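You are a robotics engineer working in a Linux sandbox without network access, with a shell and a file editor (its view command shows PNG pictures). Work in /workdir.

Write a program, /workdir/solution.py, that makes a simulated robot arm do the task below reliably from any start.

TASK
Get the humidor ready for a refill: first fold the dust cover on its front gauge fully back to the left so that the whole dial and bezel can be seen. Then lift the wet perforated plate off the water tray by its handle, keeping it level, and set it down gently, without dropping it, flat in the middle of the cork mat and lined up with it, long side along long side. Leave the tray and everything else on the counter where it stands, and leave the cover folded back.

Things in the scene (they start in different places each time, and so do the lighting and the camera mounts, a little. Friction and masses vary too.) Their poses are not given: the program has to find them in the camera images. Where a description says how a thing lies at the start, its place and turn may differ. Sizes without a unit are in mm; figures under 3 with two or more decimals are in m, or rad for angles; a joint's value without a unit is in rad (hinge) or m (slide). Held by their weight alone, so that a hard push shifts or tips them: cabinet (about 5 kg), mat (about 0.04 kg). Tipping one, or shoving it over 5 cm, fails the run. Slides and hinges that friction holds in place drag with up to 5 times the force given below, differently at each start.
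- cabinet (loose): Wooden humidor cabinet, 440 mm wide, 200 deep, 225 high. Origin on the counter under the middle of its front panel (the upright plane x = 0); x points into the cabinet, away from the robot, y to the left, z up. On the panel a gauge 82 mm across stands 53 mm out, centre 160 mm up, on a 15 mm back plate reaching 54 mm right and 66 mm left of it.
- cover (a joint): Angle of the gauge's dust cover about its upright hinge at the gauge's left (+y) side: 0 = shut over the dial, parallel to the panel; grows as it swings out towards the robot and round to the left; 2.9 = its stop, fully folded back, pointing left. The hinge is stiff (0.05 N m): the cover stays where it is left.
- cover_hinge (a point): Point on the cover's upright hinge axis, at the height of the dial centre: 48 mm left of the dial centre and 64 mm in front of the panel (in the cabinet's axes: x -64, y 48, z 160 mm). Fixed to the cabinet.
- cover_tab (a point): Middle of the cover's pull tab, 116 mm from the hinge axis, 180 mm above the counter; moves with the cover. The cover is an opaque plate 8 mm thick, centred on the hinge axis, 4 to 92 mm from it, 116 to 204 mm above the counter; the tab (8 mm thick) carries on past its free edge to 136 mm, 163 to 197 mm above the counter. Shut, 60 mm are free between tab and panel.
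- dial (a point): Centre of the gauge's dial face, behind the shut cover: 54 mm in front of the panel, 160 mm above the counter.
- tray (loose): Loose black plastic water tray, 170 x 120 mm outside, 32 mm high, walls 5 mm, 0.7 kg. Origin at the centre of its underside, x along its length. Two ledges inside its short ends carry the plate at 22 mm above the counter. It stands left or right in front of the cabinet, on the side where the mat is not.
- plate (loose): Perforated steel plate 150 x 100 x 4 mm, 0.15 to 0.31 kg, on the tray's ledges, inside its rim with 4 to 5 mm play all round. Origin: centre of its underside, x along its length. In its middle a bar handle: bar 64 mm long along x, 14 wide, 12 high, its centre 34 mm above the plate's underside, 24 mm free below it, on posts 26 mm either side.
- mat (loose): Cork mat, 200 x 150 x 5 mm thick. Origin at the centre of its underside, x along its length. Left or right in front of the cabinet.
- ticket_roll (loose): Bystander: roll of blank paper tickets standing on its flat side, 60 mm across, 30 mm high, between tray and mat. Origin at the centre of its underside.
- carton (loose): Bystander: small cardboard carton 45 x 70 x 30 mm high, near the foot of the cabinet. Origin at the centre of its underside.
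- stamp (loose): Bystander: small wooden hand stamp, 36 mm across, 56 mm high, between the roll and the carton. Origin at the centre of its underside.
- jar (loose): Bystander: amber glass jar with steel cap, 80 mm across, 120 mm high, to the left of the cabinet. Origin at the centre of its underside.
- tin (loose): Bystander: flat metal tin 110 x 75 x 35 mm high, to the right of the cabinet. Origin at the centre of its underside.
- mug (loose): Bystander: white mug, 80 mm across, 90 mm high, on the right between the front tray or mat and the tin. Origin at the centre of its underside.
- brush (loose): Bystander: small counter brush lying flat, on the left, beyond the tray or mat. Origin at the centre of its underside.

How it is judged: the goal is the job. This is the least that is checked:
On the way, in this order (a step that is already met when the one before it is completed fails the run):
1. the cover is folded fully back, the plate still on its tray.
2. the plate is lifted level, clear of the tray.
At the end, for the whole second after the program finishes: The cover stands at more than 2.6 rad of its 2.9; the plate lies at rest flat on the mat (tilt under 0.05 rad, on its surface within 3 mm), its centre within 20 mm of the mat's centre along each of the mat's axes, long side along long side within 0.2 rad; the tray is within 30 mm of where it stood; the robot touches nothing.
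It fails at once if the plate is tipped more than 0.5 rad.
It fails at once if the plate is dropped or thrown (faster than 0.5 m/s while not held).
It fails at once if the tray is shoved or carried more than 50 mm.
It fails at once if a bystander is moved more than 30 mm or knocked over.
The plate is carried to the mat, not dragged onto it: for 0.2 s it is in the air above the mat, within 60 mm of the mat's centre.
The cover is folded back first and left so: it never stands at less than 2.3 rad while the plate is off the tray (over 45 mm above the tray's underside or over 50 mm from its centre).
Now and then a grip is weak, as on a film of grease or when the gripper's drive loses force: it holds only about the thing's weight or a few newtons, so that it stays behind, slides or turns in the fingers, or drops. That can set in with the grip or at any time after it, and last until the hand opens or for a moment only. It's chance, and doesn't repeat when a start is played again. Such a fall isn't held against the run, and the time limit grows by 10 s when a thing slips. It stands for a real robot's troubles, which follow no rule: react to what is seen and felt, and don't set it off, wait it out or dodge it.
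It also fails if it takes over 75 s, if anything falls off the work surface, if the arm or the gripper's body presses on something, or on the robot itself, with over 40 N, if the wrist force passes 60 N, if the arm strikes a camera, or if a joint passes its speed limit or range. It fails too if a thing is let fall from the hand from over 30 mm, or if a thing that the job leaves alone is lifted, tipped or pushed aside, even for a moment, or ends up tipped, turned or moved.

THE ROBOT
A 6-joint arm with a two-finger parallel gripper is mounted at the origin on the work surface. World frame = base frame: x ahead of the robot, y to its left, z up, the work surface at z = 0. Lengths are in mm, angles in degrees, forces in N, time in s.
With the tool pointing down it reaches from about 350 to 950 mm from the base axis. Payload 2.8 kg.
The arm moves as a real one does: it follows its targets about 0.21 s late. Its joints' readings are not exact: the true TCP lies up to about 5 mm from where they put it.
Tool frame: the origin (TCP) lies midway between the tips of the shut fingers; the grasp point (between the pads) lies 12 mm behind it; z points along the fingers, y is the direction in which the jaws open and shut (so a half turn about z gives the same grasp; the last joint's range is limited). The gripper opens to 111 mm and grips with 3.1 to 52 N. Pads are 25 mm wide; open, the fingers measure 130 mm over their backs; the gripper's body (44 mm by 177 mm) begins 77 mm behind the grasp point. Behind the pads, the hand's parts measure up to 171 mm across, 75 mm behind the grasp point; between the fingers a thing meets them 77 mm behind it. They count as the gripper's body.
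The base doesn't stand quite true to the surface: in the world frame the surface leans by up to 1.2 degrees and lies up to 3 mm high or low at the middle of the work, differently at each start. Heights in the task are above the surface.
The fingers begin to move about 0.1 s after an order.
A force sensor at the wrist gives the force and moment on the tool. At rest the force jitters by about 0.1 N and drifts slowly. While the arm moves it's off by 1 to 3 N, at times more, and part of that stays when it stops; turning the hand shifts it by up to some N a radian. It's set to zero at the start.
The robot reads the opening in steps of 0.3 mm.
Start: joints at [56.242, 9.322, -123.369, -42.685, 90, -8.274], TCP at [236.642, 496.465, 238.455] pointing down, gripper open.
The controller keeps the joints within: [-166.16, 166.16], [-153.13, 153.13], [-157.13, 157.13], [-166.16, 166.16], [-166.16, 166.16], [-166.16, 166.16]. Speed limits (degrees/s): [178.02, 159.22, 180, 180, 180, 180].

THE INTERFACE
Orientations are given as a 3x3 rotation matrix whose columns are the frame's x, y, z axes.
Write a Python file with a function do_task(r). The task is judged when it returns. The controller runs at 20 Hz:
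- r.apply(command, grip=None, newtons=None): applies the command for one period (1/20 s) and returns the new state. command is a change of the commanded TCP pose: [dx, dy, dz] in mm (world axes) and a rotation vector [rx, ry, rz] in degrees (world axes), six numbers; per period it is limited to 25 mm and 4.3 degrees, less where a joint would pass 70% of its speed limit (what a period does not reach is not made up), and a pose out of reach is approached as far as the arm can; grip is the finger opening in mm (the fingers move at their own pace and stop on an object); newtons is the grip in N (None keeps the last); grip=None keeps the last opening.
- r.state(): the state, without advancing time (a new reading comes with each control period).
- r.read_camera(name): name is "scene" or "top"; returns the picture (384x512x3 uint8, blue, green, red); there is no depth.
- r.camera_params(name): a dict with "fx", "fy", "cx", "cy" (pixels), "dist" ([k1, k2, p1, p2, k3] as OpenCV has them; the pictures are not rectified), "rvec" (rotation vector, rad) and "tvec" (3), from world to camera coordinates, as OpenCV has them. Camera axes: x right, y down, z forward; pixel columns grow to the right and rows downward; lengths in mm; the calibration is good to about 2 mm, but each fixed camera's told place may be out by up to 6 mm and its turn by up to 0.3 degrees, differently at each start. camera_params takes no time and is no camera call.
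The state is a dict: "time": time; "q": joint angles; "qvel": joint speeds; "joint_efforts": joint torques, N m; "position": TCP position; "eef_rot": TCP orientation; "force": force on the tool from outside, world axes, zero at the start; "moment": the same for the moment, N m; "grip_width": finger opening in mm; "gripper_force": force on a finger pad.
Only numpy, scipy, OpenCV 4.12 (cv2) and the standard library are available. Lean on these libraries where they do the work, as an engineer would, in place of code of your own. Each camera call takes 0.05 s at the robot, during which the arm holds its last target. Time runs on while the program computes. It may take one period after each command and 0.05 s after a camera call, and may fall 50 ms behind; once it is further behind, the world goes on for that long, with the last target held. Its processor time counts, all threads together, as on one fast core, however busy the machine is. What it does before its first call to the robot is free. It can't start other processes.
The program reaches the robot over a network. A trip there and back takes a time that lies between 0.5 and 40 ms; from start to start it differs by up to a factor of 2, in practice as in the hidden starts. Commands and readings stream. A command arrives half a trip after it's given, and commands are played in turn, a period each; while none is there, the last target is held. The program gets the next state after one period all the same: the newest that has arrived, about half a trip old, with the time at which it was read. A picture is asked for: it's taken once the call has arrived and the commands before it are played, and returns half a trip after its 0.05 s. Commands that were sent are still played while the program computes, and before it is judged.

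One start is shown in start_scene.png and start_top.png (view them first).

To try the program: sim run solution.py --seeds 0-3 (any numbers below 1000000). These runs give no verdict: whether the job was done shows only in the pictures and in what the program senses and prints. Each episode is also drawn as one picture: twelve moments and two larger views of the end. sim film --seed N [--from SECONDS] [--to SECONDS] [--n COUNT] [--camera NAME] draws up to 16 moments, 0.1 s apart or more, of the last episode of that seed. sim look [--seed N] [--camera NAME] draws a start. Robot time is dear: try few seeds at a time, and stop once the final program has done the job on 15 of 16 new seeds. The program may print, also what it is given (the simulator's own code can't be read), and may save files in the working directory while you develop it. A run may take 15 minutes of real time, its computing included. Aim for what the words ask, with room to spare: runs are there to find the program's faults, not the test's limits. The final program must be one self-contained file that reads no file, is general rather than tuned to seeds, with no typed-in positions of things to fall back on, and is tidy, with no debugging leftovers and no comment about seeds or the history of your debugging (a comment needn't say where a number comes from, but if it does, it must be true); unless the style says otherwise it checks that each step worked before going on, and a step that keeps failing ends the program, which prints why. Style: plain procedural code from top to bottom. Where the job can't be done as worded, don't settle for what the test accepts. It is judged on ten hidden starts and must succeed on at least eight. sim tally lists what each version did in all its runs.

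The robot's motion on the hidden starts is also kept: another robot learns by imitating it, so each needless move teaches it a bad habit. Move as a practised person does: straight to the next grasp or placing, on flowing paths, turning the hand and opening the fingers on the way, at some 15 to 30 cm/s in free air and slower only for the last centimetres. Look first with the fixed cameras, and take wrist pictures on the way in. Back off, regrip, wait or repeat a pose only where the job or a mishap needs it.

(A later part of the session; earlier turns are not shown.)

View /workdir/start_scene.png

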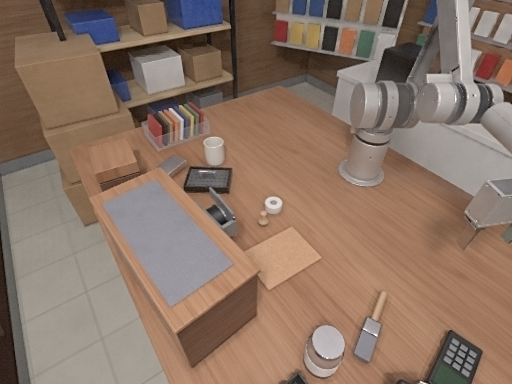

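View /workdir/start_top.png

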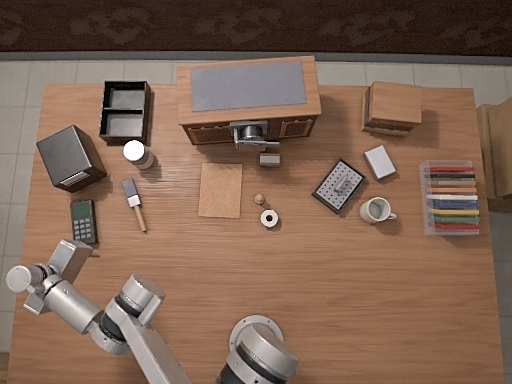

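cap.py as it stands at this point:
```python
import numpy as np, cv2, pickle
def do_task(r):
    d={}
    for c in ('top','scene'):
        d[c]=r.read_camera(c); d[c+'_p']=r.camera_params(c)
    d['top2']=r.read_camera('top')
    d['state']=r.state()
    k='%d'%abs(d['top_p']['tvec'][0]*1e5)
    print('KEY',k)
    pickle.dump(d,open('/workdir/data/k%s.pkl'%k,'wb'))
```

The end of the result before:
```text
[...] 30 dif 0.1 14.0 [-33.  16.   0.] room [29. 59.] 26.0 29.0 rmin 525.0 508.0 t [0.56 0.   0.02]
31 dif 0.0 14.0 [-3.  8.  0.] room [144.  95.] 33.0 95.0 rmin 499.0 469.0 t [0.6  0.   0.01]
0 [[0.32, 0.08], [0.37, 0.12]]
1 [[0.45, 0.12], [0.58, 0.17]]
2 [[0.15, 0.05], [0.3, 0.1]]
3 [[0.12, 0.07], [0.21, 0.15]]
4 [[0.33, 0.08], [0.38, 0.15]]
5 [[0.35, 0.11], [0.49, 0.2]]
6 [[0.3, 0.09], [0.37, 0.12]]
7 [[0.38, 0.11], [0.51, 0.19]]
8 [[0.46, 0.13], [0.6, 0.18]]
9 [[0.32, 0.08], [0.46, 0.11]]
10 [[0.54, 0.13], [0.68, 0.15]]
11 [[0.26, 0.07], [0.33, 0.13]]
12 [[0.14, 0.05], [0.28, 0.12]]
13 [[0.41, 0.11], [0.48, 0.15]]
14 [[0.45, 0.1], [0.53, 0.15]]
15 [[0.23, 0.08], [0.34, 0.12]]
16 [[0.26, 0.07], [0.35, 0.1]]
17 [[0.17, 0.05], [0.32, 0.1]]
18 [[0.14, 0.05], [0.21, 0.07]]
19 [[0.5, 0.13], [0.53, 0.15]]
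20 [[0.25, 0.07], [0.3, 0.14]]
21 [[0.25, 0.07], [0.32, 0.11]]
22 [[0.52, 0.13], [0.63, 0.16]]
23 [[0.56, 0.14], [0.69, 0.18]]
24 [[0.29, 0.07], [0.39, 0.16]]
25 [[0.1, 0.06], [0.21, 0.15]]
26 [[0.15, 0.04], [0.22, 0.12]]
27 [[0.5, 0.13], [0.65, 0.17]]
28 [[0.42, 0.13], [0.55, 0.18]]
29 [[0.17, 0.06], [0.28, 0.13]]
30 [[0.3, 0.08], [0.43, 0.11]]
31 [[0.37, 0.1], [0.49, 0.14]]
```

```bash
cd /workdir; cat > wrap.py <<'E'

import pickle as _p
_task=do_task
class _W:
    def __init__(s,r): s.r=r; s.log=[]; s.pics=[]
    def apply(s,c,grip=None,newtons=None):
        import sys
        st=s.r.apply(c,grip=grip,newtons=newtons)
        f=sys._getframe(2); n=f.f_code.co_name
        if n in('follow','settle','creep'): n=f.f_back.f_code.co_name+'.'+n
        s.log.append((n,np.array(c),grip,st)); return st
    def read_camera(s,n):
        im=s.r.read_camera(n); s.pics.append((n,im)); return im
    def __getattr__(s,k): return getattr(s.r,k)
def do_task(r):
    w=_W(r); keep={}
    global survey
    sv=survey
    def survey(r):
        x=sv(r); keep.update(x); return x
    try: _task(w)
    finally:
        k='%d'%abs(r.camera_params('top')['tvec'][0]*1e5); print('KEY',k)
        _p.dump((w.log,keep,w.pics,r.read_camera('top'),r.read_camera('scene')),open('/workdir/data/k%s.pkl'%k,'wb'))
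E
cat > go.sh <<'E'
cd /workdir; cat solution.py $2 wrap.py > dev.py; sim run dev.py --seeds $1 > run.log; grep -v KEY run.log
python3 - <<'F'
import re,os
for s,k in re.findall(r'seed (\d+):.*?KEY (\d+)',open('/workdir/run.log').read(),re.S): os.rename(f'/workdir/data/k{k}.pkl',f'/workdir/data/l{s}.pkl')
F
E
cat > show.py <<'E'
import pickle,sys,numpy as np
np.set_printoptions(suppress=True,linewidth=200,precision=1)
L,w,*_=pickle.load(open(f'data/l{sys.argv[1]}.pkl','rb'))
a,b=(float(sys.argv[2]),float(sys.argv[3])) if len(sys.argv)>2 else (0,99)
for n,c,g,s in L:
    if a<=s['time']<=b: print('%.2f %-22s v%4.0f'%(s['time'],n[:22],np.linalg.norm(c[:3])*20),s['position'],'F',s['force'],'w %.1f gf %.1f'%(s['grip_width'],s['gripper_force']),'' if g is None else round(g))
E
bash go.sh 0; python3 show.py 0
```

```text
seed 0: ran (19.25 s, 0.35 s of it while the program computed)
  peaks (forces smoothed over 0.04 s; joint_speed as a share of its limit): {'wrist_N': 13.65, 'joint_speed': 0.28}
  printed:
    Done: the cover is folded back and the plate lies on the mat.
seed 0 drawn, picture: /workdir/pics/film_35_0.png
1 run
0.52 fold_cover.follow      v  16 [236.4 496.1 237.8] F [ 0.2 -0.1 -0. ] w 111.1 gf 0.0 0
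0.57 fold_cover.follow      v  46 [236.4 496.1 237.8] F [-0.  -0.2 -0.1] w 111.1 gf 0.0 0
0.62 fold_cover.follow      v  78 [236.4 496.1 237.8] F [ 0.1 -0.1  0.1] w 109.7 gf 0.0 0
0.67 fold_cover.follow      v 109 [236.4 496.1 237.8] F [-0.1  0.1  0. ] w 105.2 gf 0.0 0
0.72 fold_cover.follow      v 140 [236.8 495.9 237.8] F [-0.6  0.3 -0.3] w 99.6 gf 0.0 0
0.77 fold_cover.follow      v 171 [238.3 494.8 238.1] F [-1.1  0.7  0.7] w 93.8 gf 0.0 0
0.82 fold_cover.follow      v 202 [240.4 491.7 237.9] F [-1.1  0.6  0.2] w 87.5 gf 0.0 0
0.87 fold_cover.follow      v 233 [243.4 487.  237.8] F [-0.6  0.3 -0.6] w 81.3 gf 0.0 0
0.92 fold_cover.follow      v 249 [247.3 481.  237.9] F [-0.5  0.3 -0.9] w 75.4 gf 0.0 0
0.97 fold_cover.follow      v 249 [252.  473.9 238.3] F [-1.2 -0.1 -0.7] w 69.2 gf 0.0 0
1.02 fold_cover.follow      v 249 [257.5 465.9 238.9] F [ 0.4  0.5 -0.3] w 63.0 gf 0.0 0
1.07 fold_cover.follow      v 249 [263.6 457.2 239.5] F [-0.4  1.4  0. ] w 56.7 gf 0.0 0
1.12 fold_cover.follow      v 249 [270. 448. 240.] F [-0.7  0.9 -0. ] w 50.9 gf 0.0 0
1.17 fold_cover.follow      v 249 [276.6 438.4 240.4] F [ 0.3  0.2 -0.6] w 44.6 gf 0.0 0
1.22 fold_cover.follow      v 249 [283.4 428.5 240.7] F [ 0.7  0.5 -0.7] w 38.4 gf 0.0 0
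1.27 fold_cover.follow      v 249 [290.2 418.4 241. ] F [-0.3  0.4 -0.2] w 32.2 gf 0.0 0
1.32 fold_cover.follow      v 249 [297.1 408.2 241.2] F [-1.   0.1 -0.6] w 25.9 gf 0.0 0
1.37 fold_cover.follow      v 249 [303.9 398.  241.5] F [-0.2  1.7 -0.6] w 20.1 gf 0.0 0
1.42 fold_cover.follow      v 249 [310.9 387.7 241.7] F [-0.4  0.2 -0.9] w 13.8 gf 0.0 0
1.47 fold_cover.follow      v 249 [317.8 377.4 242. ] F [ 0.1  0.1 -0.3] w 7.6 gf 0.0 0
1.52 fold_cover.follow      v 249 [324.8 367.2 242.3] F [ 0.4  0.9 -0.3] w 2.8 gf 0.0 0
1.57 fold_cover.follow      v 249 [331.8 356.9 242.7] F [-0.5  0.1 -0. ] w 1.0 gf 0.0 0
1.62 fold_cover.follow      v 249 [338.8 346.6 243. ] F [-0.2  0.7  0.5] w 0.3 gf 0.0 0
1.67 fold_cover.follow      v 249 [345.9 336.4 243.4] F [ 0.7 -0.4  0.1] w 0.3 gf 0.0 0
1.72 fold_cover.follow      v 249 [352.9 326.1 243.8] F [ 0.6  1.2 -0.2] w 0.3 gf 0.0 0
1.77 fold_cover.follow      v 249 [360.  315.9 244.2] F [-0.2  1.2 -0.7] w 0.3 gf 0.0 0
1.82 fold_cover.follow      v 249 [367.1 305.6 244.6] F [-0.   0.3 -0.7] w 0.3 gf 0.0 0
1.87 fold_cover.follow      v 249 [374.2 295.3 245. ] F [ 0.6 -0.1 -0. ] w 0.3 gf 0.0 0
1.92 fold_cover.follow      v 249 [381.3 285.  245.4] F [ 0.9 -0.1  0.4] w 0.3 gf 0.0 0
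1.97 fold_cover.follow      v 249 [388.4 274.7 245.8] F [ 1.  -0.7 -0.2] w 0.3 gf 0.0 0
2.02 fold_cover.follow      v 249 [395.5 264.4 246.2] F [ 0.4 -0.   0.4] w 0.3 gf 0.0 0
2.07 fold_cover.follow      v 249 [402.3 253.9 246.3] F [ 0.6 -0.5 -0.4] w 0.3 gf 0.0 0
2.12 fold_cover.follow      v 249 [408.8 243.3 246.3] F [-0.3 -0.2  0.7] w 0.3 gf 0.0 0
2.17 fold_cover.follow      v 249 [414.9 232.7 246.3] F [-0.2  0.  -0.5] w 0.3 gf 0.0 0
2.22 fold_cover.follow      v 249 [420.8 221.9 246.3] F [-0.6 -0.7  0.2] w 0.3 gf 0.0 0
2.27 fold_cover.follow      v 249 [426.7 211.3 246.6] F [-0.2  0.3  0.3] w 0.3 gf 0.0 0
2.32 fold_cover.follow      v 249 [433.4 201.  247.4] F [-0.2  0.9  1.1] w 0.3 gf 0.0 0
2.37 fold_cover.follow      v 249 [440.4 190.7 248.1] F [-0.3  0.1 -0.3] w 0.3 gf 0.0 0
2.42 fold_cover.follow      v 249 [447.4 180.4 248.5] F [ 0.5  0.1 -0.1] w 0.3 gf 0.0 0
2.47 fold_cover.follow      v 249 [454.3 170.  248.6] F [0.3 0.2 0.1] w 0.3 gf 0.0 0
2.52 fold_cover.follow      v 249 [461.1 159.7 248.7] F [-0.3 -0.4 -0.3] w 0.3 gf 0.0 0
2.57 fold_cover.follow      v 249 [468.  149.4 248.8] F [ 0.3 -0.4  0.4] w 0.3 gf 0.0 0
2.62 fold_cover.follow      v 249 [474.9 139.  249.1] F [ 0.2 -0.3 -0.3] w 0.3 gf 0.0 0
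2.67 fold_cover.follow      v 249 [481.8 128.7 249.3] F [ 0.3 -0.1 -0.3] w 0.3 gf 0.0 0
2.72 fold_cover.follow      v 249 [488.7 118.3 249.6] F [ 0.6  1.2 -1. ] w 0.3 gf 0.0 0
2.77 fold_cover.follow      v 249 [495.6 108.  249.8] F [ 1.2  1.1 -1. ] w 0.3 gf 0.0 0
2.82 fold_cover.follow      v 249 [502.5  97.7 250.1] F [ 0.6  0.1 -0.1] w 0.3 gf 0.0 0
2.87 fold_cover.follow      v 249 [509.4  87.3 250.4] F [ 0.4 -0.8  0.2] w 0.3 gf 0.0 0
2.92 fold_cover.follow      v 249 [516.3  77.  250.6] F [ 1.2 -0.1 -0.3] w 0.3 gf 0.0 0
2.97 fold_cover.follow      v 249 [523.2  66.6 250.9] F [0.7 0.2 0.6] w 0.3 gf 0.0 0
3.02 fold_cover.follow      v 236 [530.1  56.3 251.2] F [-0.3 -1.9  1.1] w 0.3 gf 0.0 0
3.07 fold_cover.follow      v 205 [537.   45.9 251.4] F [0.2 0.2 0.2] w 0.3 gf 0.0 0
3.12 fold_cover.follow      v 174 [543.9  35.7 251.7] F [ 0.9 -0.4 -0.4] w 0.3 gf 0.0 0
3.17 fold_cover.follow      v 148 [550.4  25.8 251.8] F [-0.1 -0.5 -0.6] w 0.3 gf 0.0 0
3.22 fold_cover.follow      v 134 [556.6  16.4 251.7] F [ 0.2 -1.5  0.8] w 0.3 gf 0.0 0
3.27 fold_cover.follow      v 133 [562.2   7.9 250.9] F [ 0.8 -0.7  0.9] w 0.3 gf 0.0 0
3.32 fold_cover.follow      v 146 [567.1   0.5 248.9] F [ 1.3 -1.9  0.6] w 0.3 gf 0.0 0
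3.37 fold_cover.follow      v 171 [570.5  -5.6 244.9] F [ 0.7 -1.6  0.8] w 0.3 gf 0.0 0
3.42 fold_cover.follow      v 161 [573.1 -10.6 239.5] F [-0.3 -0.9  0.4] w 0.3 gf 0.0 0
3.47 fold_cover.follow      v 150 [576.2 -14.7 234.1] F [ 0.5 -0.6  0.4] w 0.3 gf 0.0 0
3.52 fold_cover.follow      v 150 [579.  -17.8 228.3] F [ 0.6 -0.4 -0.6] w 0.3 gf 0.0 0
3.57 fold_cover.follow      v 150 [582.3 -20.1 223. ] F [ 0.6 -1.4 -0. ] w 0.3 gf 0.0 0
3.62 fold_cover.follow      v 129 [584.8 -21.8 217.3] F [ 0.5 -0.9 -0.1] w 0.3 gf 0.0 0
3.67 fold_cover.follow      v  96 [585.7 -22.7 210.4] F [ 0.3 -0.6  0. ] w 0.3 gf 0.0 0
3.72 fold_cover.follow      v  83 [585.9 -23.1 203. ] F [ 0.2 -0.7 -0.2] w 0.3 gf 0.0 0
3.77 fold_cover.follow      v  92 [585.6 -23.3 195.9] F [ 0.7 -0.9  0.1] w 0.3 gf 0.0 0
3.82 fold_cover.follow      v 123 [584.7 -23.2 189.4] F [ 1.5 -0.4 -0.3] w 0.3 gf 0.0 0
3.87 fold_cover.follow      v 149 [582.9 -22.8 184. ] F [ 1.2 -0.4 -0.8] w 0.3 gf 0.0 0
3.92 fold_cover.follow      v 176 [579.9 -22.3 179.8] F [ 1.1 -0.4 -1.1] w 0.3 gf 0.0 0
3.97 fold_cover.follow      v 199 [575.6 -21.6 176.4] F [ 0.7 -0.7 -0.6] w 0.3 gf 0.0 0
4.02 fold_cover.follow      v 200 [569.7 -20.3 173. ] F [ 0.3 -0.3 -0.3] w 0.3 gf 0.0 0
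4.07 fold_cover.follow      v 200 [563.7 -17.8 171.1] F [ 3.  -1.6  1.8] w 0.3 gf 1.0 0
4.12 fold_cover.follow      v 200 [557.5 -13.9 170.6] F [ 3.6 -1.8  0.6] w 0.3 gf 1.0 0
4.17 fold_cover.follow      v 200 [551.   -8.8 170.7] F [ 2.8 -2.1 -0.7] w 0.3 gf 1.0 0
4.22 fold_cover.follow      v 200 [544.4  -2.8 171.1] F [ 3.1 -2.1 -0.5] w 0.3 gf 1.0 0
4.27 fold_cover.follow      v 200 [538.1   4.  171.5] F [ 2.7 -2.2 -0.8] w 0.3 gf 1.0 0
4.32 fold_cover.follow      v 200 [532.3  11.3 171.9] F [ 2.5 -1.6 -0.9] w 0.3 gf 1.0 0
4.37 fold_cover.follow      v 200 [526.9  19.3 172.3] F [ 1.9 -1.8 -1.3] w 0.3 gf 1.0 0
4.42 fold_cover.follow      v 200 [522.   28.2 172.6] F [ 1.7 -1.6 -0.6] w 0.3 gf 1.0 0
4.47 fold_cover.follow      v 200 [517.8  37.5 172.9] F [ 2.1 -1.3 -1.4] w 0.3 gf 1.0 0
4.52 fold_cover.follow      v 200 [514.5  46.9 173.2] F [ 2.2 -2.1 -1.1] w 0.3 gf 1.0 0
4.57 fold_cover.follow      v 200 [511.9  56.4 173.4] F [ 2.5 -2.2 -0.8] w 0.3 gf 1.0 0
4.62 fold_cover.follow      v 200 [510.2  66.  173.6] F [ 1.8 -2.9 -0.2] w 0.3 gf 1.0 0
4.67 fold_cover.follow      v 200 [508.8  75.6 173.6] F [ 2.  -3.4 -0.5] w 0.3 gf 1.0 0
4.72 fold_cover.follow      v 200 [507.3  85.3 173.6] F [ 1.5 -3.   0.1] w 0.3 gf 1.0 0
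4.77 fold_cover.follow      v 200 [506.8  95.  174.3] F [-0.4 -3.5 -1.4] w 0.3 gf 0.9 0
4.82 fold_cover.follow      v 200 [508.6 104.6 175.7] F [-1.  -2.5 -2. ] w 0.3 gf 1.0 0
4.87 fold_cover.follow      v 200 [511.4 114.1 176.7] F [-0.7 -2.7 -1.1] w 0.3 gf 1.0 0
4.92 fold_cover.follow      v 200 [514.5 123.3 176.8] F [-0.9 -2.5 -0.6] w 0.3 gf 1.2 0
4.97 fold_cover.follow      v 200 [518.4 132.3 176.8] F [-1.4 -2.5  0.7] w 0.3 gf 1.3 0
5.02 fold_cover.follow      v 200 [523.1 140.8 176.9] F [-1.1 -3.   0.7] w 0.3 gf 1.3 0
5.07 fold_cover.follow      v 200 [528.6 149.  176.9] F [-0.6 -3.6 -0.1] w 0.3 gf 1.3 0
5.12 fold_cover.follow      v 200 [534.8 156.5 177. ] F [-0.9 -3.6  0.4] w 0.3 gf 1.3 0
5.17 fold_cover.follow      v 198 [541.5 163.5 177.1] F [-1.  -4.9 -0.4] w 0.3 gf 1.3 0
5.22 fold_cover.follow      v 171 [548.7 170.  177.1] F [-0.1 -4.1  0.7] w 0.3 gf 1.2 0
5.27 fold_cover.follow      v 136 [556.4 176.  177. ] F [-0.4 -4.1  0.5] w 0.3 gf 1.2 0
5.32 fold_cover.follow      v 101 [564.3 181.1 176.8] F [-0.9 -3.1 -0.3] w 0.3 gf 1.2 0
5.37 fold_cover.follow      v  66 [571.9 185.4 176.6] F [-1.2 -2.7  1. ] w 0.3 gf 1.2 0
5.42 fold_cover.follow      v  32 [578.9 188.9 176.2] F [-1.4 -2.   0.1] w 0.3 gf 1.1 0
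5.47 fold_cover.creep       v  14 [584.9 191.5 175.7] F [-1.5 -2.2  0.9] w 0.3 gf 1.1 
5.52 fold_cover.creep       v  14 [589.7 193.3 175.3] F [-1.6 -2.7  1.4] w 0.3 gf 1.0 
5.57 fold_cover.creep       v  14 [593.3 194.7 175. ] F [-1.5 -2.5  0.8] w 0.3 gf 1.0 
5.62 fold_cover.creep       v  14 [595.9 196.  174.9] F [-1.6 -1.9  0.1] w 0.3 gf 1.0 
5.67 fold_cover.creep       v  14 [597.9 197.  175. ] F [-0.9 -2.  -0. ] w 0.3 gf 0.9 
5.72 fold_cover.creep       v  14 [599.5 197.9 175.3] F [-1.2 -2.2 -0.6] w 0.3 gf 0.9 
5.77 fold_cover.creep       v  14 [600.8 198.6 175.5] F [-1.2 -2.  -0.7] w 0.3 gf 0.9 
5.82 fold_cover.creep       v  14 [601.9 199.1 175.6] F [-1.3 -1.8 -0.5] w 0.3 gf 0.9 
5.87 fold_cover.creep       v  14 [602.9 199.4 175.7] F [-1.3 -2.  -0.2] w 0.3 gf 0.9 
5.92 fold_cover.creep       v  14 [603.8 199.7 175.7] F [-1.2 -2.1  0.1] w 0.3 gf 0.9 
5.97 fold_cover.creep       v  14 [604.7 199.8 175.7] F [-1.2 -2.2  0.7] w 0.3 gf 0.9 
6.02 fold_cover.creep       v  14 [605.5 200.  175.6] F [-1.6 -1.6  0.7] w 0.3 gf 0.9 
6.07 fold_cover.creep       v  14 [606.2 200.1 175.5] F [-1.5 -1.6  1. ] w 0.3 gf 0.9 
6.12 fold_cover.creep       v  14 [606.9 200.3 175.4] F [-1.6 -1.6  0.7] w 0.3 gf 0.9 
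6.17 fold_cover.creep       v  14 [607.5 200.4 175.3] F [-1.8 -1.7  1.1] w 0.3 gf 0.9 
6.22 fold_cover.creep       v  14 [608.2 200.5 175.3] F [-1.6 -2.2  0.9] w 0.3 gf 0.9 
6.27 fold_cover.creep       v  14 [608.8 200.7 175.2] F [-1.7 -2.   0.7] w 0.3 gf 0.9 
6.32 fold_cover.creep       v  14 [609.4 200.8 175.1] F [-1.7 -1.9  0.8] w 0.3 gf 0.9 
6.37 fold_cover.creep       v  14 [610.  200.9 175.1] F [-1.6 -1.9  0.7] w 0.3 gf 0.9 
6.42 fold_cover.creep       v  14 [610.7 201.  175. ] F [-1.8 -1.7  0.4] w 0.3 gf 0.9 
6.47 fold_cover.creep       v  14 [611.3 201.1 175. ] F [-1.9 -1.8  0.7] w 0.3 gf 0.9 
6.52 fold_cover.creep       v  14 [611.9 201.3 174.9] F [-1.9 -2.   0.3] w 0.3 gf 0.9 
6.57 fold_cover.creep       v  14 [612.5 201.4 174.9] F [-1.9 -2.2  0.1] w 0.3 gf 0.9 
6.62 fold_cover.creep       v  14 [613.1 201.5 174.9] F [-1.7 -1.5  0.2] w 0.3 gf 0.9 
6.67 fold_cover.creep       v  14 [613.8 201.6 174.9] F [-1.4 -1.9  0. ] w 0.3 gf 0.9 
6.72 fold_cover.creep       v  14 [614.3 201.7 174.7] F [-6.  -3.   2.6] w 0.3 gf 3.0 
6.77 fold_cover.creep       v  82 [614.8 201.9 174.7] F [-6.6 -1.1  3. ] w 0.3 gf 3.4 
6.82 reach_handle.follow    v  19 [615.3 202.  174.7] F [-6.4  0.4  2.9] w 0.3 gf 3.5 
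6.87 reach_handle.follow    v  51 [615.4 202.1 174.7] F [-6.6  0.6  3.9] w 0.3 gf 3.4 
6.92 reach_handle.follow    v  87 [615.4 202.1 174.7] F [-6.6  0.5  3.9] w 0.3 gf 3.4 
6.97 reach_handle.follow    v 121 [615.4 202.1 174.7] F [-6.7  0.6  3.9] w 0.3 gf 3.4 
7.02 reach_handle.follow    v 156 [614.7 201.8 174. ] F [ 1.  -0.6  0.4] w 0.3 gf 0.0 
7.07 reach_handle.follow    v 191 [611.4 201.2 171.8] F [ 0.7 -0.6 -0.3] w 0.3 gf 0.0 
7.12 reach_handle.follow    v 204 [606.8 200.6 170.2] F [ 0.8 -0.4 -0.1] w 0.3 gf 0.0 
7.17 reach_handle.follow    v 171 [600.9 201.2 169.8] F [1.1 0.1 0.7] w 0.3 gf 0.0 
7.22 reach_handle.follow    v 136 [593.9 202.5 170.3] F [ 0.4 -0.  -0.3] w 0.3 gf 0.0 
7.27 reach_handle.follow    v 103 [586.4 203.7 171. ] F [-0.   0.2 -0.1] w 0.3 gf 0.0 
7.32 reach_handle.follow    v 106 [578.8 204.6 171.7] F [0.6 0.  0.1] w 0.3 gf 0.0 46
7.37 reach_handle.follow    v 137 [571.8 204.9 172.1] F [0.4 0.1 0.2] w 0.3 gf 0.0 46
7.42 reach_handle.follow    v 170 [565.6 204.2 172.3] F [-0.5  0.2  0.2] w 1.7 gf 0.0 46
7.47 reach_handle.follow    v 203 [559.9 202.9 172.1] F [ 0.2 -0.   0.2] w 6.2 gf 0.0 46
7.52 reach_handle.follow    v 236 [554.4 201.3 171.5] F [0.4 0.3 0.1] w 11.8 gf 0.0 46
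7.57 reach_handle.follow    v 263 [549.4 197.6 170.5] F [ 0.4  0.8 -0.4] w 17.6 gf 0.0 46
7.62 reach_handle.follow    v 265 [545.1 191.4 169.3] F [ 0.2  0.4 -0.3] w 23.9 gf 0.0 46
7.67 reach_handle.follow    v 265 [541.2 183.1 168.1] F [-0.4  0.4 -0.8] w 30.1 gf 0.0 46
7.72 reach_handle.follow    v 266 [537.7 173.1 166.7] F [ 0.3  0.5 -0.2] w 36.0 gf 0.0 46
7.77 reach_handle.follow    v 266 [534.3 162.1 165.4] F [-0.1  0.2  0.1] w 41.9 gf 0.0 46
7.82 reach_handle.follow    v 266 [531.2 150.4 164.1] F [ 0.6  0.5 -0.3] w 44.6 gf 0.0 46
7.87 reach_handle.follow    v 266 [528.3 138.2 162.7] F [ 0.6 -0.2  0.6] w 45.7 gf 0.0 46
7.92 reach_handle.follow    v 266 [525.5 125.7 161.2] F [-0.   1.3  0.9] w 45.7 gf 0.0 46
7.97 reach_handle.follow    v 266 [522.8 113.  159.7] F [ 0.3 -0.2  0.2] w 46.0 gf 0.0 46
8.02 reach_handle.follow    v 266 [520.2 100.3 158.2] F [-0.  -1.1 -0.3] w 46.0 gf 0.0 46
8.07 reach_handle.follow    v 266 [517.8  87.4 156.6] F [-0.2  0.5 -0. ] w 46.0 gf 0.0 46
8.12 reach_handle.follow    v 266 [515.4  74.5 155.1] F [-0.2 -0.1  0.4] w 46.0 gf 0.0 46
8.17 reach_handle.follow    v 266 [513.1  61.6 153.5] F [-0.7 -0.5  0.3] w 46.0 gf 0.0 46
8.22 reach_handle.follow    v 266 [510.8  48.6 151.9] F [-0.3  0.   0.3] w 46.0 gf 0.0 46
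8.27 reach_handle.follow    v 266 [508.7  35.6 150.4] F [ 0.7 -0.4 -0.2] w 46.0 gf 0.0 46
8.32 reach_handle.follow    v 266 [506.6  22.6 148.9] F [ 0.2 -0.9  0. ] w 46.0 gf 0.0 46
8.37 reach_handle.follow    v 266 [504.6   9.6 147.8] F [-0.2 -1.6 -0.4] w 46.0 gf 0.0 46
8.42 reach_handle.follow    v 266 [502.9  -3.5 147.1] F [-0.1 -0.7  0.3] w 46.0 gf 0.0 46
8.47 reach_handle.follow    v 266 [501.3 -16.6 146.7] F [-0.5 -0.8 -0.1] w 46.0 gf 0.0 46
8.52 reach_handle.follow    v 266 [499.8 -29.7 146.4] F [-0.4  0.2  0.1] w 46.0 gf 0.0 46
8.57 reach_handle.follow    v 266 [498.2 -42.9 145.6] F [ 1.  -0.9 -0.7] w 46.0 gf 0.0 46
8.62 reach_handle.follow    v 266 [496.5 -56.  144.3] F [ 0.5 -1.8 -0.5] w 46.0 gf 0.0 46
8.67 reach_handle.follow    v 266 [494.8 -69.1 142.7] F [ 0.4 -1.4 -0.8] w 46.0 gf 0.0 46
8.72 reach_handle.follow    v 266 [493.1 -82.2 141. ] F [ 0.8 -1.   1.3] w 46.0 gf 0.0 46
8.77 reach_handle.follow    v 266 [490.9 -95.1 138.9] F [ 1.7 -0.6 -0.1] w 46.0 gf 0.0 46
8.82 reach_handle.follow    v 266 [ 488.2 -107.7  136.4] F [ 0.4 -0.3 -0.9] w 46.0 gf 0.0 46
< truncated lines 174-190 >
...] F [ 0.3 -1.5  0.8] w 46.0 gf 0.0 46
9.72 reach_handle.follow    v 137 [ 524.2 -307.8  114.9] F [-0.2 -1.  -0.2] w 46.0 gf 0.0 46
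9.77 reach_handle.follow    v 148 [ 530.7 -312.9  113.3] F [ 0.2 -0.5  0.5] w 46.0 gf 0.0 46
9.82 reach_handle.follow    v 172 [ 536.4 -317.3  110.6] F [ 0.7 -0.9 -0. ] w 46.0 gf 0.0 46
9.87 reach_handle.follow    v 205 [ 541.1 -321.   106.8] F [ 0.3 -1.3  0.7] w 46.0 gf 0.0 46
9.92 reach_handle.follow    v 191 [ 544.1 -323.3  100.9] F [ 0.5 -0.7  0.5] w 46.0 gf 0.0 46
9.97 reach_handle.follow    v 156 [ 546.1 -324.8   93.5] F [-0.8 -0.5 -0.7] w 46.0 gf 0.0 46
10.02 reach_handle.follow    v 121 [ 547.9 -326.3   85.8] F [ 0.  -0.3 -0.3] w 46.0 gf 0.0 46
10.07 reach_handle.follow    v  87 [ 549.1 -327.2   77.5] F [ 0.6 -0.5 -0.4] w 46.0 gf 0.0 46
10.12 reach_handle.follow    v  51 [ 549.6 -327.6   68.9] F [ 1.2 -1.  -0.9] w 46.0 gf 0.0 46
10.17 reach_handle.follow    v  19 [ 549.7 -327.6   61. ] F [-0.2 -0.1 -0.6] w 46.0 gf 0.0 46
10.22 close_on_handle.settle v   0 [ 549.7 -327.7   54.3] F [-0.5 -0.5 -0.6] w 46.0 gf 0.0 
10.27 close_on_handle.settle v   0 [ 550.1 -327.9   49.5] F [-0.3 -0.8 -0.9] w 46.0 gf 0.0 
10.32 close_on_handle.settle v   0 [ 550.6 -328.4   46.3] F [ 0.1 -1.2 -0.4] w 46.0 gf 0.0 
10.37 close_on_handle.settle v   0 [ 551.2 -328.8   44.6] F [ 0.  -1.1 -0.4] w 46.0 gf 0.0 
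10.42 close_on_handle.settle v   0 [ 551.8 -329.2   43.8] F [ 0.1 -0.7  0.1] w 46.0 gf 0.0 
10.47 close_on_handle.settle v   0 [ 552.3 -329.6   43.7] F [ 0.5 -0.4  0. ] w 46.0 gf 0.0 
10.52 close_on_handle.settle v   0 [ 552.7 -330.    43.8] F [ 0.2 -0.7  0. ] w 46.0 gf 0.0 
10.57 close_on_handle.settle v   0 [ 553.  -330.2   43.9] F [ 0.  -0.9  0.1] w 46.0 gf 0.0 
10.62 close_on_handle.settle v   0 [ 553.1 -330.3   43.8] F [ 0.2 -0.8  0.2] w 46.0 gf 0.0 
10.67 close_on_handle.settle v   0 [ 553.2 -330.3   43.5] F [ 0.4 -0.8  0.3] w 46.0 gf 0.0 
10.72 close_on_handle        v   0 [ 553.1 -330.3   43.2] F [ 0.2 -0.8  0.4] w 46.0 gf 0.0 
10.77 close_on_handle        v   0 [ 553.1 -330.2   42.8] F [-0.  -0.7  0.3] w 46.0 gf 0.0 46
10.82 close_on_handle        v   0 [ 553.  -330.2   42.5] F [ 0.  -0.8  0. ] w 46.0 gf 0.0 44
10.87 close_on_handle        v   0 [ 553.  -330.2   42.3] F [ 0.1 -0.8  0.1] w 46.0 gf 0.0 41
10.92 close_on_handle        v   0 [ 552.9 -330.2   42.2] F [ 0.3 -0.7  0.1] w 45.0 gf 0.0 38
10.97 close_on_handle        v   0 [ 552.9 -330.2   42.1] F [ 0.1 -0.6  0.1] w 42.9 gf 0.0 36
11.02 close_on_handle        v   0 [ 553.1 -330.    42.1] F [ 0.3 -0.8  0. ] w 40.5 gf 0.0 34
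11.07 close_on_handle        v   0 [ 553.3 -329.6   42. ] F [ 0.3 -0.6 -0.1] w 38.1 gf 0.0 31
11.12 close_on_handle        v   0 [ 553.4 -329.4   42. ] F [-0.1 -1.  -0.1] w 35.6 gf 0.0 28
11.17 close_on_handle        v   0 [ 553.5 -329.3   42. ] F [-0.2 -0.8 -0. ] w 33.2 gf 0.0 26
11.22 close_on_handle        v   0 [ 553.5 -329.2   42. ] F [-0.1 -0.7 -0.4] w 30.8 gf 0.0 24
11.27 close_on_handle        v   0 [ 553.5 -329.2   41.9] F [ 0.1 -0.8 -0.1] w 28.0 gf 0.0 21
11.32 close_on_handle        v   0 [ 553.5 -329.2   41.9] F [-0.  -1.2 -0.3] w 25.6 gf 0.3 18
11.37 close_on_handle        v   0 [ 553.5 -329.2   41.9] F [ 0.2 -0.7 -0.2] w 23.2 gf 0.2 16
11.42 close_on_handle        v   0 [ 553.5 -329.2   41.9] F [ 0.2 -1.  -0.2] w 20.8 gf 0.2 14
11.47 close_on_handle        v   0 [ 553.5 -329.2   41.9] F [ 1.   0.3 -0.4] w 18.3 gf 0.7 11
11.52 close_on_handle        v  22 [ 553.5 -329.2   41.9] F [ 0.7 -0.6 -0.5] w 15.6 gf 0.4 18
11.57 close_on_handle        v  22 [ 553.5 -329.2   41.9] F [-0.9  0.8  2.4] w 13.8 gf 10.0 18
11.62 close_on_handle        v   0 [ 553.5 -329.2   41.9] F [-0.1 -1.1 -0.1] w 15.2 gf 0.0 18
11.67 close_on_handle        v   0 [ 553.9 -329.4   42.2] F [-0.  -1.2  0.2] w 17.3 gf 0.0 18
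11.72 close_on_handle        v   0 [ 554.7 -329.4   42.6] F [ 0.2 -1.   0.1] w 18.0 gf 0.0 0
11.77 close_on_handle        v   0 [ 555.2 -329.2   42.8] F [ 0.2 -1.1  0.1] w 18.3 gf 0.0 0
11.82 close_on_handle        v   0 [ 555.5 -329.    42.6] F [-0.4 -1.4  0.4] w 17.0 gf 0.3 0
11.87 close_on_handle        v   0 [ 555.6 -328.9   42.4] F [-1.3 -1.   3.5] w 13.8 gf 40.0 0
11.92 close_on_handle        v   0 [ 555.7 -328.9   42.4] F [-0.6 -0.9  3.3] w 13.8 gf 40.0 0
11.97 carry.follow           v  19 [ 555.8 -328.9   42.4] F [-0.4 -1.3  2. ] w 13.8 gf 40.0 
12.02 carry.follow           v  51 [ 555.8 -328.9   42.4] F [-0.1 -1.5  1.8] w 13.8 gf 40.0 
12.07 carry.follow           v  77 [ 555.8 -328.9   42.4] F [-0.  -1.8  1.9] w 13.8 gf 40.0 
12.12 carry.follow           v  79 [ 555.8 -328.9   42.4] F [ 0.  -1.5  1.8] w 13.8 gf 40.0 
12.17 carry.follow           v  79 [ 555.7 -328.8   42.4] F [ 2.  -2.6  7.3] w 13.8 gf 40.0 
12.22 carry.follow           v  79 [ 554.9 -328.1   42.5] F [ 0.1 -1.  -1. ] w 13.8 gf 40.0 
12.27 carry.follow           v  79 [ 554.2 -327.5   43.9] F [-0.4 -0.4 -3.5] w 13.8 gf 40.0 
12.32 carry.follow           v  79 [ 554.4 -327.6   47.5] F [ 0.3 -0.4 -3.1] w 13.8 gf 40.0 
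12.37 carry.follow           v  85 [ 555.  -328.    52.5] F [ 0.3 -0.5 -2.8] w 13.8 gf 40.0 
12.42 carry.follow           v 115 [ 555.6 -328.5   58. ] F [-0.4 -0.1 -2.2] w 13.8 gf 40.0 
12.47 carry.follow           v 135 [ 556.  -328.9   63.4] F [-0.1 -0.  -1.8] w 13.8 gf 40.0 
12.52 carry.follow           v 127 [ 556.3 -329.1   68.6] F [ 0.1 -0.1 -2.6] w 13.8 gf 40.0 
12.57 carry.follow           v 129 [ 556.6 -329.3   74.2] F [ 0.6  0.  -2.3] w 13.8 gf 40.0 
12.62 carry.follow           v 145 [ 556.1 -328.9   79.9] F [ 0.6 -1.  -1.3] w 13.8 gf 40.0 
12.67 carry.follow           v 174 [ 554.  -327.3   84.9] F [ 0.1 -1.6 -2.1] w 13.8 gf 40.0 
12.72 carry.follow           v 208 [ 550.8 -324.8   89.4] F [ 0.3 -1.5 -2.2] w 13.8 gf 40.0 
12.77 carry.follow           v 240 [ 546.4 -321.5   93.2] F [ 0.3 -1.7 -1.1] w 13.8 gf 39.1 
12.82 carry.follow           v 229 [ 540.4 -316.8   95.4] F [ 0.6 -1.8 -1.5] w 13.8 gf 37.2 
12.87 carry.follow           v 200 [ 532.9 -311.3   96.3] F [ 0.2 -0.9 -2.2] w 13.8 gf 37.0 
12.92 carry.follow           v 215 [ 525.  -306.4   97.6] F [ 0.5 -1.3 -2.3] w 13.8 gf 37.0 
12.97 carry.follow           v 232 [ 516.7 -301.4   98.5] F [ 0.8 -1.3 -1. ] w 13.8 gf 37.0 
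13.02 carry.follow           v 228 [ 508.4 -295.9   99. ] F [ 0.7 -2.3 -2.4] w 13.8 gf 37.0 
13.07 carry.follow           v 225 [ 500.3 -289.6   99.3] F [ 0.8 -0.4 -2. ] w 13.8 gf 37.0 
13.12 carry.follow           v 223 [ 492.3 -283.4   99.4] F [-0.4 -0.4 -1.7] w 13.8 gf 37.0 
13.17 carry.follow           v 221 [ 484.8 -276.6   99.6] F [-0.6 -1.5 -1.5] w 13.8 gf 37.0 
13.22 carry.follow           v 220 [ 478.5 -268.4   99.7] F [-0.4 -1.5 -1.5] w 13.8 gf 37.0 
13.27 carry.follow           v 219 [ 473.3 -259.2   99.8] F [-0.7 -0.3 -2.2] w 13.8 gf 37.0 
13.32 carry.follow           v 218 [ 468.9 -249.3   99.9] F [ 0.4 -1.5 -2.1] w 13.8 gf 37.0 
13.37 carry.follow           v 217 [ 465.1 -239.1  100. ] F [ 0.3 -0.5 -2.6] w 13.8 gf 37.0 
13.42 carry.follow           v 217 [ 461.9 -228.7  100. ] F [ 0.6 -0.3 -1.8] w 13.8 gf 37.0 
13.47 carry.follow           v 216 [ 459.1 -218.2  100.1] F [-0.5 -0.5 -1.4] w 13.8 gf 37.0 
13.52 carry.follow           v 216 [ 456.6 -207.6  100.1] F [-0.4  0.3 -2. ] w 13.8 gf 37.0 
13.57 carry.follow           v 216 [ 454.4 -197.   100.1] F [-0.3 -0.3 -2.3] w 13.8 gf 37.0 
13.62 carry.follow           v 215 [ 452.5 -186.4  100.2] F [-0.3 -0.3 -3. ] w 13.8 gf 37.0 
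13.67 carry.follow           v 215 [ 450.8 -175.7  100.2] F [ 0.5 -0.7 -2. ] w 13.8 gf 37.0 
13.72 carry.follow           v 215 [ 449.3 -165.1  100.3] F [-0.3 -0.  -2.4] w 13.8 gf 37.0 
13.77 carry.follow           v 215 [ 448.  -154.4  100.3] F [-0.2 -0.9 -0.8] w 13.8 gf 37.0 
13.82 carry.follow           v 214 [ 446.9 -143.7  100.4] F [-0.3 -1.5 -2.3] w 13.8 gf 37.0 
13.87 carry.follow           v 215 [ 445.9 -133.   100.4] F [-0.5 -0.8 -1.9] w 13.8 gf 37.0 
13.92 carry.follow           v 215 [ 445.1 -122.4  100.5] F [-0.5 -1.5 -2.3] w 13.8 gf 37.0 
13.97 carry.follow           v 215 [ 444.3 -111.7  100.6] F [-0.5 -0.7 -0.9] w 13.8 gf 37.0 
14.02 carry.follow           v 215 [ 443.5 -101.   100.6] F [-0.4 -0.7 -1.5] w 13.8 gf 37.0 
14.07 carry.follow           v 215 [442.8 -90.4 100.7] F [ 0.6  0.1 -1.3] w 13.8 gf 37.0 
14.12 carry.follow           v 215 [442.  -79.7 100.7] F [ 0.7 -0.8 -1.6] w 13.8 gf 37.0 
14.17 carry.follow           v 215 [441.2 -69.  100.8] F [ 0.3  0.  -1.3] w 13.8 gf 37.0 
14.22 carry.follow           v 215 [440.4 -58.3 100.8] F [ 0.8 -0.8 -2.2] w 13.8 gf 37.0 
14.27 carry.follow           v 216 [439.5 -47.7 100.9] F [ 0.2 -1.6 -2.3] w 13.8 gf 37.0 
14.32 carry.follow           v 216 [438.6 -37.  101. ] F [ 0.1 -0.4 -1.6] w 13.8 gf 37.0 
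14.37 carry.follow           v 216 [437.6 -26.3 101. ] F [ 0.1 -0.6 -2. ] w 13.8 gf 37.0 
14.42 carry.follow           v 216 [436.6 -15.6 101.1] F [ 0.8 -0.6 -2.2] w 13.8 gf 37.0 
14.47 carry.follow           v 216 [435.5  -4.9 101.1] F [ 0.8 -0.5 -1.4] w 13.8 gf 37.0 
14.52 carry.follow           v 217 [434.3   5.8 101.2] F [ 0.7  0.2 -1.6] w 13.8 gf 37.0 
14.57 carry.follow           v 217 [433.   16.4 101.3] F [ 0.7 -1.  -1.6] w 13.8 gf 37.0 
14.62 carry.follow           v 217 [431.7  27.1 101.3] F [ 0.2 -0.9 -2.1] w 13.8 gf 37.0 
14.67 carry.follow           v 218 [430.2  37.8 101.4] F [ 0.3 -0.7 -1.7] w 13.8 gf 37.0 
14.72 carry.follow           v 218 [428.7  48.5 101.5] F [ 0.4 -1.2 -2. ] w 13.8 gf 37.0 
14.77 carry.follow           v 218 [427.   59.2 101.5] F [ 0.5  0.  -1. ] w 13.8 gf 37.0 
14.82 carry.follow           v 219 [425.2  69.9 101.6] F [-0.1 -0.  -1.6] w 13.8 gf 37.0 
14.87 carry.follow           v 220 [423.3  80.5 101.7] F [-0.  -0.9 -3.2] w 13.8 gf 37.0 
14.92 carry.follow           v 220 [421.2  91.2 101.8] F [ 0.4 -1.2 -2.7] w 13.8 gf 37.0 
14.97 carry.follow           v 221 [418.8 101.8 101.9] F [ 0.1 -0.4 -1.5] w 13.8 gf 37.0 
15.02 carry.follow           v 221 [416.1 112.4 101.9] F [-0.2 -1.3 -3. ] w 13.8 gf 37.0 
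15.07 carry.follow           v 221 [413.1 123.  102. ] F [ 0.2  0.1 -1.4] w 13.8 gf 37.0 
15.12 carry.follow           v 221 [409.8 133.5 102. ] F [ 0.5  0.  -1.8] w 13.8 gf 37.0 
15.17 carry.follow           v 220 [406.3 144.  102. ] F [-0.2  0.6 -1.9] w 13.8 gf 37.0 
15.22 carry.follow           v 196 [402.5 154.4 102. ] F [ 0.7 -0.2 -2.5] w 13.8 gf 37.0 
15.27 carry.follow           v 166 [399.1 164.8 102.3] F [ 0.3 -0.1 -2.1] w 13.8 gf 37.0 
15.32 carry.follow           v 142 [396.1 175.  102.7] F [-0.4 -0.2 -2.7] w 13.8 gf 37.0 
15.37 carry.follow           v 131 [393.7 184.9 103.5] F [ 0.7 -0.4 -1.9] w 13.8 gf 37.0 
15.42 carry.follow           v 133 [391.2 193.8 103.7] F [ 0.3 -0.2 -0.2] w 13.8 gf 37.0 
15.47 carry.follow           v 148 [388.2 201.4 102. ] F [-0.3  0.1 -2.3] w 13.8 gf 37.0 
15.52 carry.follow           v 177 [386.2 208.   99.8] F [-0.6  0.  -1.4] w 13.8 gf 37.0 
15.57 carry.follow           v 198 [384.9 213.5  96.4] F [ 0.6 -0.  -1.3] w 13.8 gf 37.0 
15.62 carry.follow           v 169 [384.  217.8  91.6] F [ 1.3  0.1 -0.8] w 13.8 gf 37.0 
15.67 carry.follow           v 134 [383.3 220.9  85.3] F [ 1.   0.2 -1.7] w 13.8 gf 37.0 
15.72 carry.follow           v 100 [382.7 222.8  77.5] F [ 0.7  0.2 -1. ] w 13.8 gf 37.0 
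15.77 carry.follow           v  65 [381.8 223.9  69. ] F [ 0.7 -0.1 -1.8] w 13.8 gf 37.0 
15.82 carry.follow           v  32 [380.8 224.4  60.6] F [ 0.5 -0.  -2.2] w 13.8 gf 37.0 
15.87 set_down.creep         v  14 [379.8 224.5  53.1] F [ 0.7  0.5 -2.9] w 13.8 gf 37.0 
15.92 set_down.creep         v  14 [379.  224.5  47.1] F [ 0.8  0.1 -3.2] w 13.8 gf 37.0 
15.97 set_down.creep         v  14 [378.5 224.5  42.8] F [ 0.3  0.1 -3. ] w 13.8 gf 37.0 
16.02 set_down.creep         v  14 [378.8 224.8  40.3] F [-0.2 -0.4 -2.6] w 13.8 gf 37.0 
16.07 set_down.creep         v  14 [380.1 225.4  39.3] F [ 0.6 -0.4 -2.2] w 13.8 gf 37.0 
16.12 set_down.creep         v  14 [381.3 225.9  38.6] F [ 0.6 -0.1 -1.8] w 13.8 gf 37.0 
16.17 set_down.creep         v  14 [382.2 226.4  37.9] F [ 0.4 -0.3 -1.9] w 13.8 gf 37.0 
16.22 set_down.creep         v  14 [382.7 226.6  37. ] F [ 0.4 -0.3 -1.8] w 13.8 gf 37.0 
16.27 set_down.creep         v  14 [383.  226.8  36. ] F [ 0.4 -0.5 -1.8] w 13.8 gf 37.0 
16.32 set_down.creep         v  14 [383.  226.9  34.8] F [ 0.2 -0.1 -1.9] w 13.8 gf 37.0 
16.37 set_down.creep         v  14 [383.  226.9  33.7] F [ 0.2 -0.6 -1.9] w 13.8 gf 37.0 
16.42 set_down.creep         v  14 [383.  226.9  32.7] F [-0.  -1.  -1.4] w 13.8 gf 37.0 
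16.47 set_down.creep         v  14 [383.  226.9  31.7] F [ 0.1 -1.   0. ] w 13.8 gf 37.0 
16.52 set_down.creep         v  14 [383.2 227.   31. ] F [ 0.  -1.5  3.6] w 13.8 gf 37.0 
16.57 set_down.creep         v  88 [383.4 227.1  30.4] F [ 0.7 -1.7  3.6] w 13.8 gf 37.0 
16.62 set_down               v   0 [383.4 227.1  29.6] F [ 1.1 -1.4  3. ] w 13.8 gf 37.0 46
16.67 set_down               v   0 [383.3 227.1  29.4] F [-4.  -3.  14.8] w 13.8 gf 40.0 46
16.72 set_down               v   0 [383.2 227.   29.3] F [-0.5 -0.4 -0.7] w 15.2 gf 0.0 46
16.77 set_down               v   0 [383.3 227.1  29.3] F [ 0.4 -0.2  0.2] w 19.7 gf 0.0 46
16.82 set_down               v   0 [383.3 227.2  29.4] F [ 0.5  0.  -0.1] w 25.3 gf 0.0 46
16.87 do_task.follow         v  18 [383.3 227.2  29.7] F [ 0.3 -0.1 -0.1] w 31.1 gf 0.0 
16.92 do_task.follow         v  49 [383.2 227.2  29.9] F [ 0.4 -0.2 -0.1] w 37.0 gf 0.0 
16.97 do_task.follow         v  83 [383.3 227.2  30.5] F [ 0.1 -0.5 -0.2] w 42.6 gf 0.0 
17.02 do_task.follow         v 116 [383.3 227.3  31.3] F [ 0.3 -0.2 -0.1] w 44.6 gf 0.0 
17.07 do_task.follow         v 149 [383.4 227.3  32.7] F [ 0.3 -0.6 -0.4] w 45.7 gf 0.0 
17.12 do_task.follow         v 182 [383.6 227.3  35.2] F [ 0.3  0.1 -0.1] w 46.0 gf 0.0 
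17.17 do_task.follow         v 207 [384.  227.5  39. ] F [ 0.2 -0.  -0.2] w 46.0 gf 0.0 
17.22 do_task.follow         v 182 [384.6 227.7  44.4] F [ 0.4 -0.4 -1. ] w 46.0 gf 0.0 
17.27 do_task.follow         v 149 [385.3 228.   51.3] F [ 0.3 -0.3 -0.3] w 46.0 gf 0.0 
17.32 do_task.follow         v 116 [385.9 228.2  59.6] F [ 0.2 -0.1 -0.5] w 46.0 gf 0.0 
17.37 do_task.follow         v  83 [386.6 228.5  68.6] F [ 0.4 -0.3 -0.5] w 46.0 gf 0.0 
17.42 do_task.follow         v  49 [387.1 228.6  77.6] F [ 0.  -0.  -0.8] w 46.0 gf 0.0 
17.47 do_task.follow         v  18 [387.2 228.7  85.7] F [ 0.8 -0.3 -0. ] w 46.0 gf 0.0 
17.52 do_task.settle         v   0 [387.1 228.7  92.3] F [ 0.5  0.6 -0.3] w 46.0 gf 0.0 
17.57 do_task.settle         v   0 [386.8 228.6  97.2] F [ 0.2  0.9 -0.5] w 46.0 gf 0.0 
17.62 do_task.settle         v   0 [386.4 228.4 100.4] F [0.5 0.2 0.3] w 46.0 gf 0.0 
17.67 do_task.settle         v   0 [385.8 228.2 101.9] F [-0.  -0.1  0.4] w 46.0 gf 0.0 
17.72 do_task.settle         v   0 [384.9 227.9 102. ] F [-0.2  0.4  0.1] w 46.0 gf 0.0 
17.77 do_task.settle         v   0 [384.1 227.5 101.5] F [ 0.  -0.1 -0.2] w 46.0 gf 0.0 
17.82 do_task.settle         v   0 [383.4 227.3 100.8] F [ 0.2 -0.2  0. ] w 46.0 gf 0.0
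```

View /workdir/pics/film_35_0.png

```bash
cd /workdir; sim tally
```

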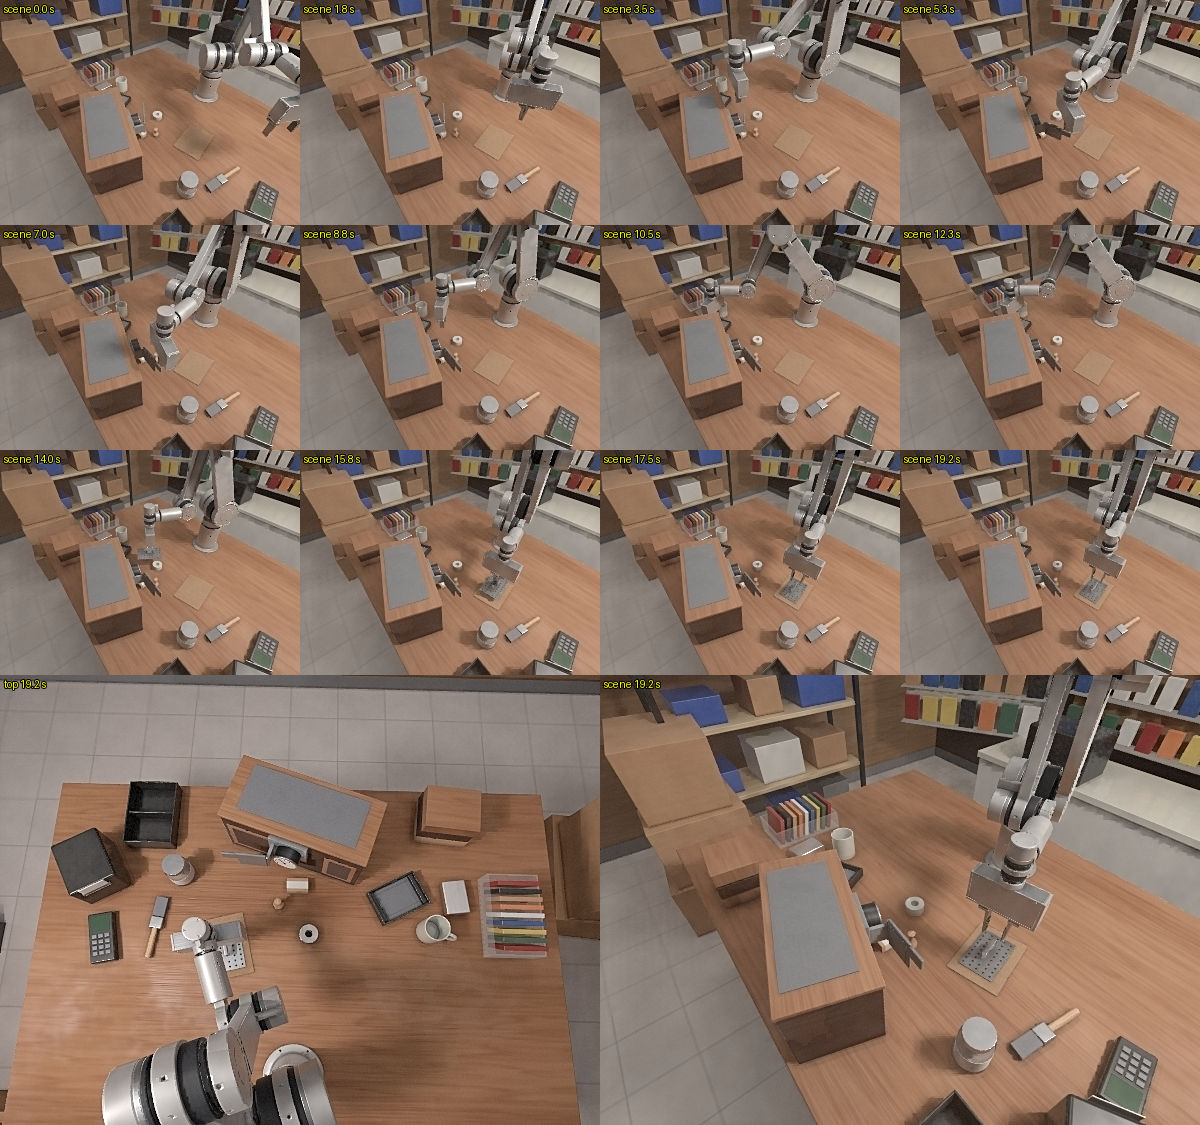

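```text
version 1, cap.py: 2 runs, on seeds 0-1; peak wrist force 0 N, highest fall 0 mm, largest shift of a thing to be left alone 0 mm
version 2, cap.py: 32 runs, on seeds 0-31; peak wrist force 0 N, highest fall 0 mm, largest shift of a thing to be left alone 0 mm
version 3, dev.py: 1 runs, on seeds 0; peak wrist force 14 N, highest fall 0 mm, largest shift of a thing to be left alone 3 mm
The program as it stands hasn't run.
```

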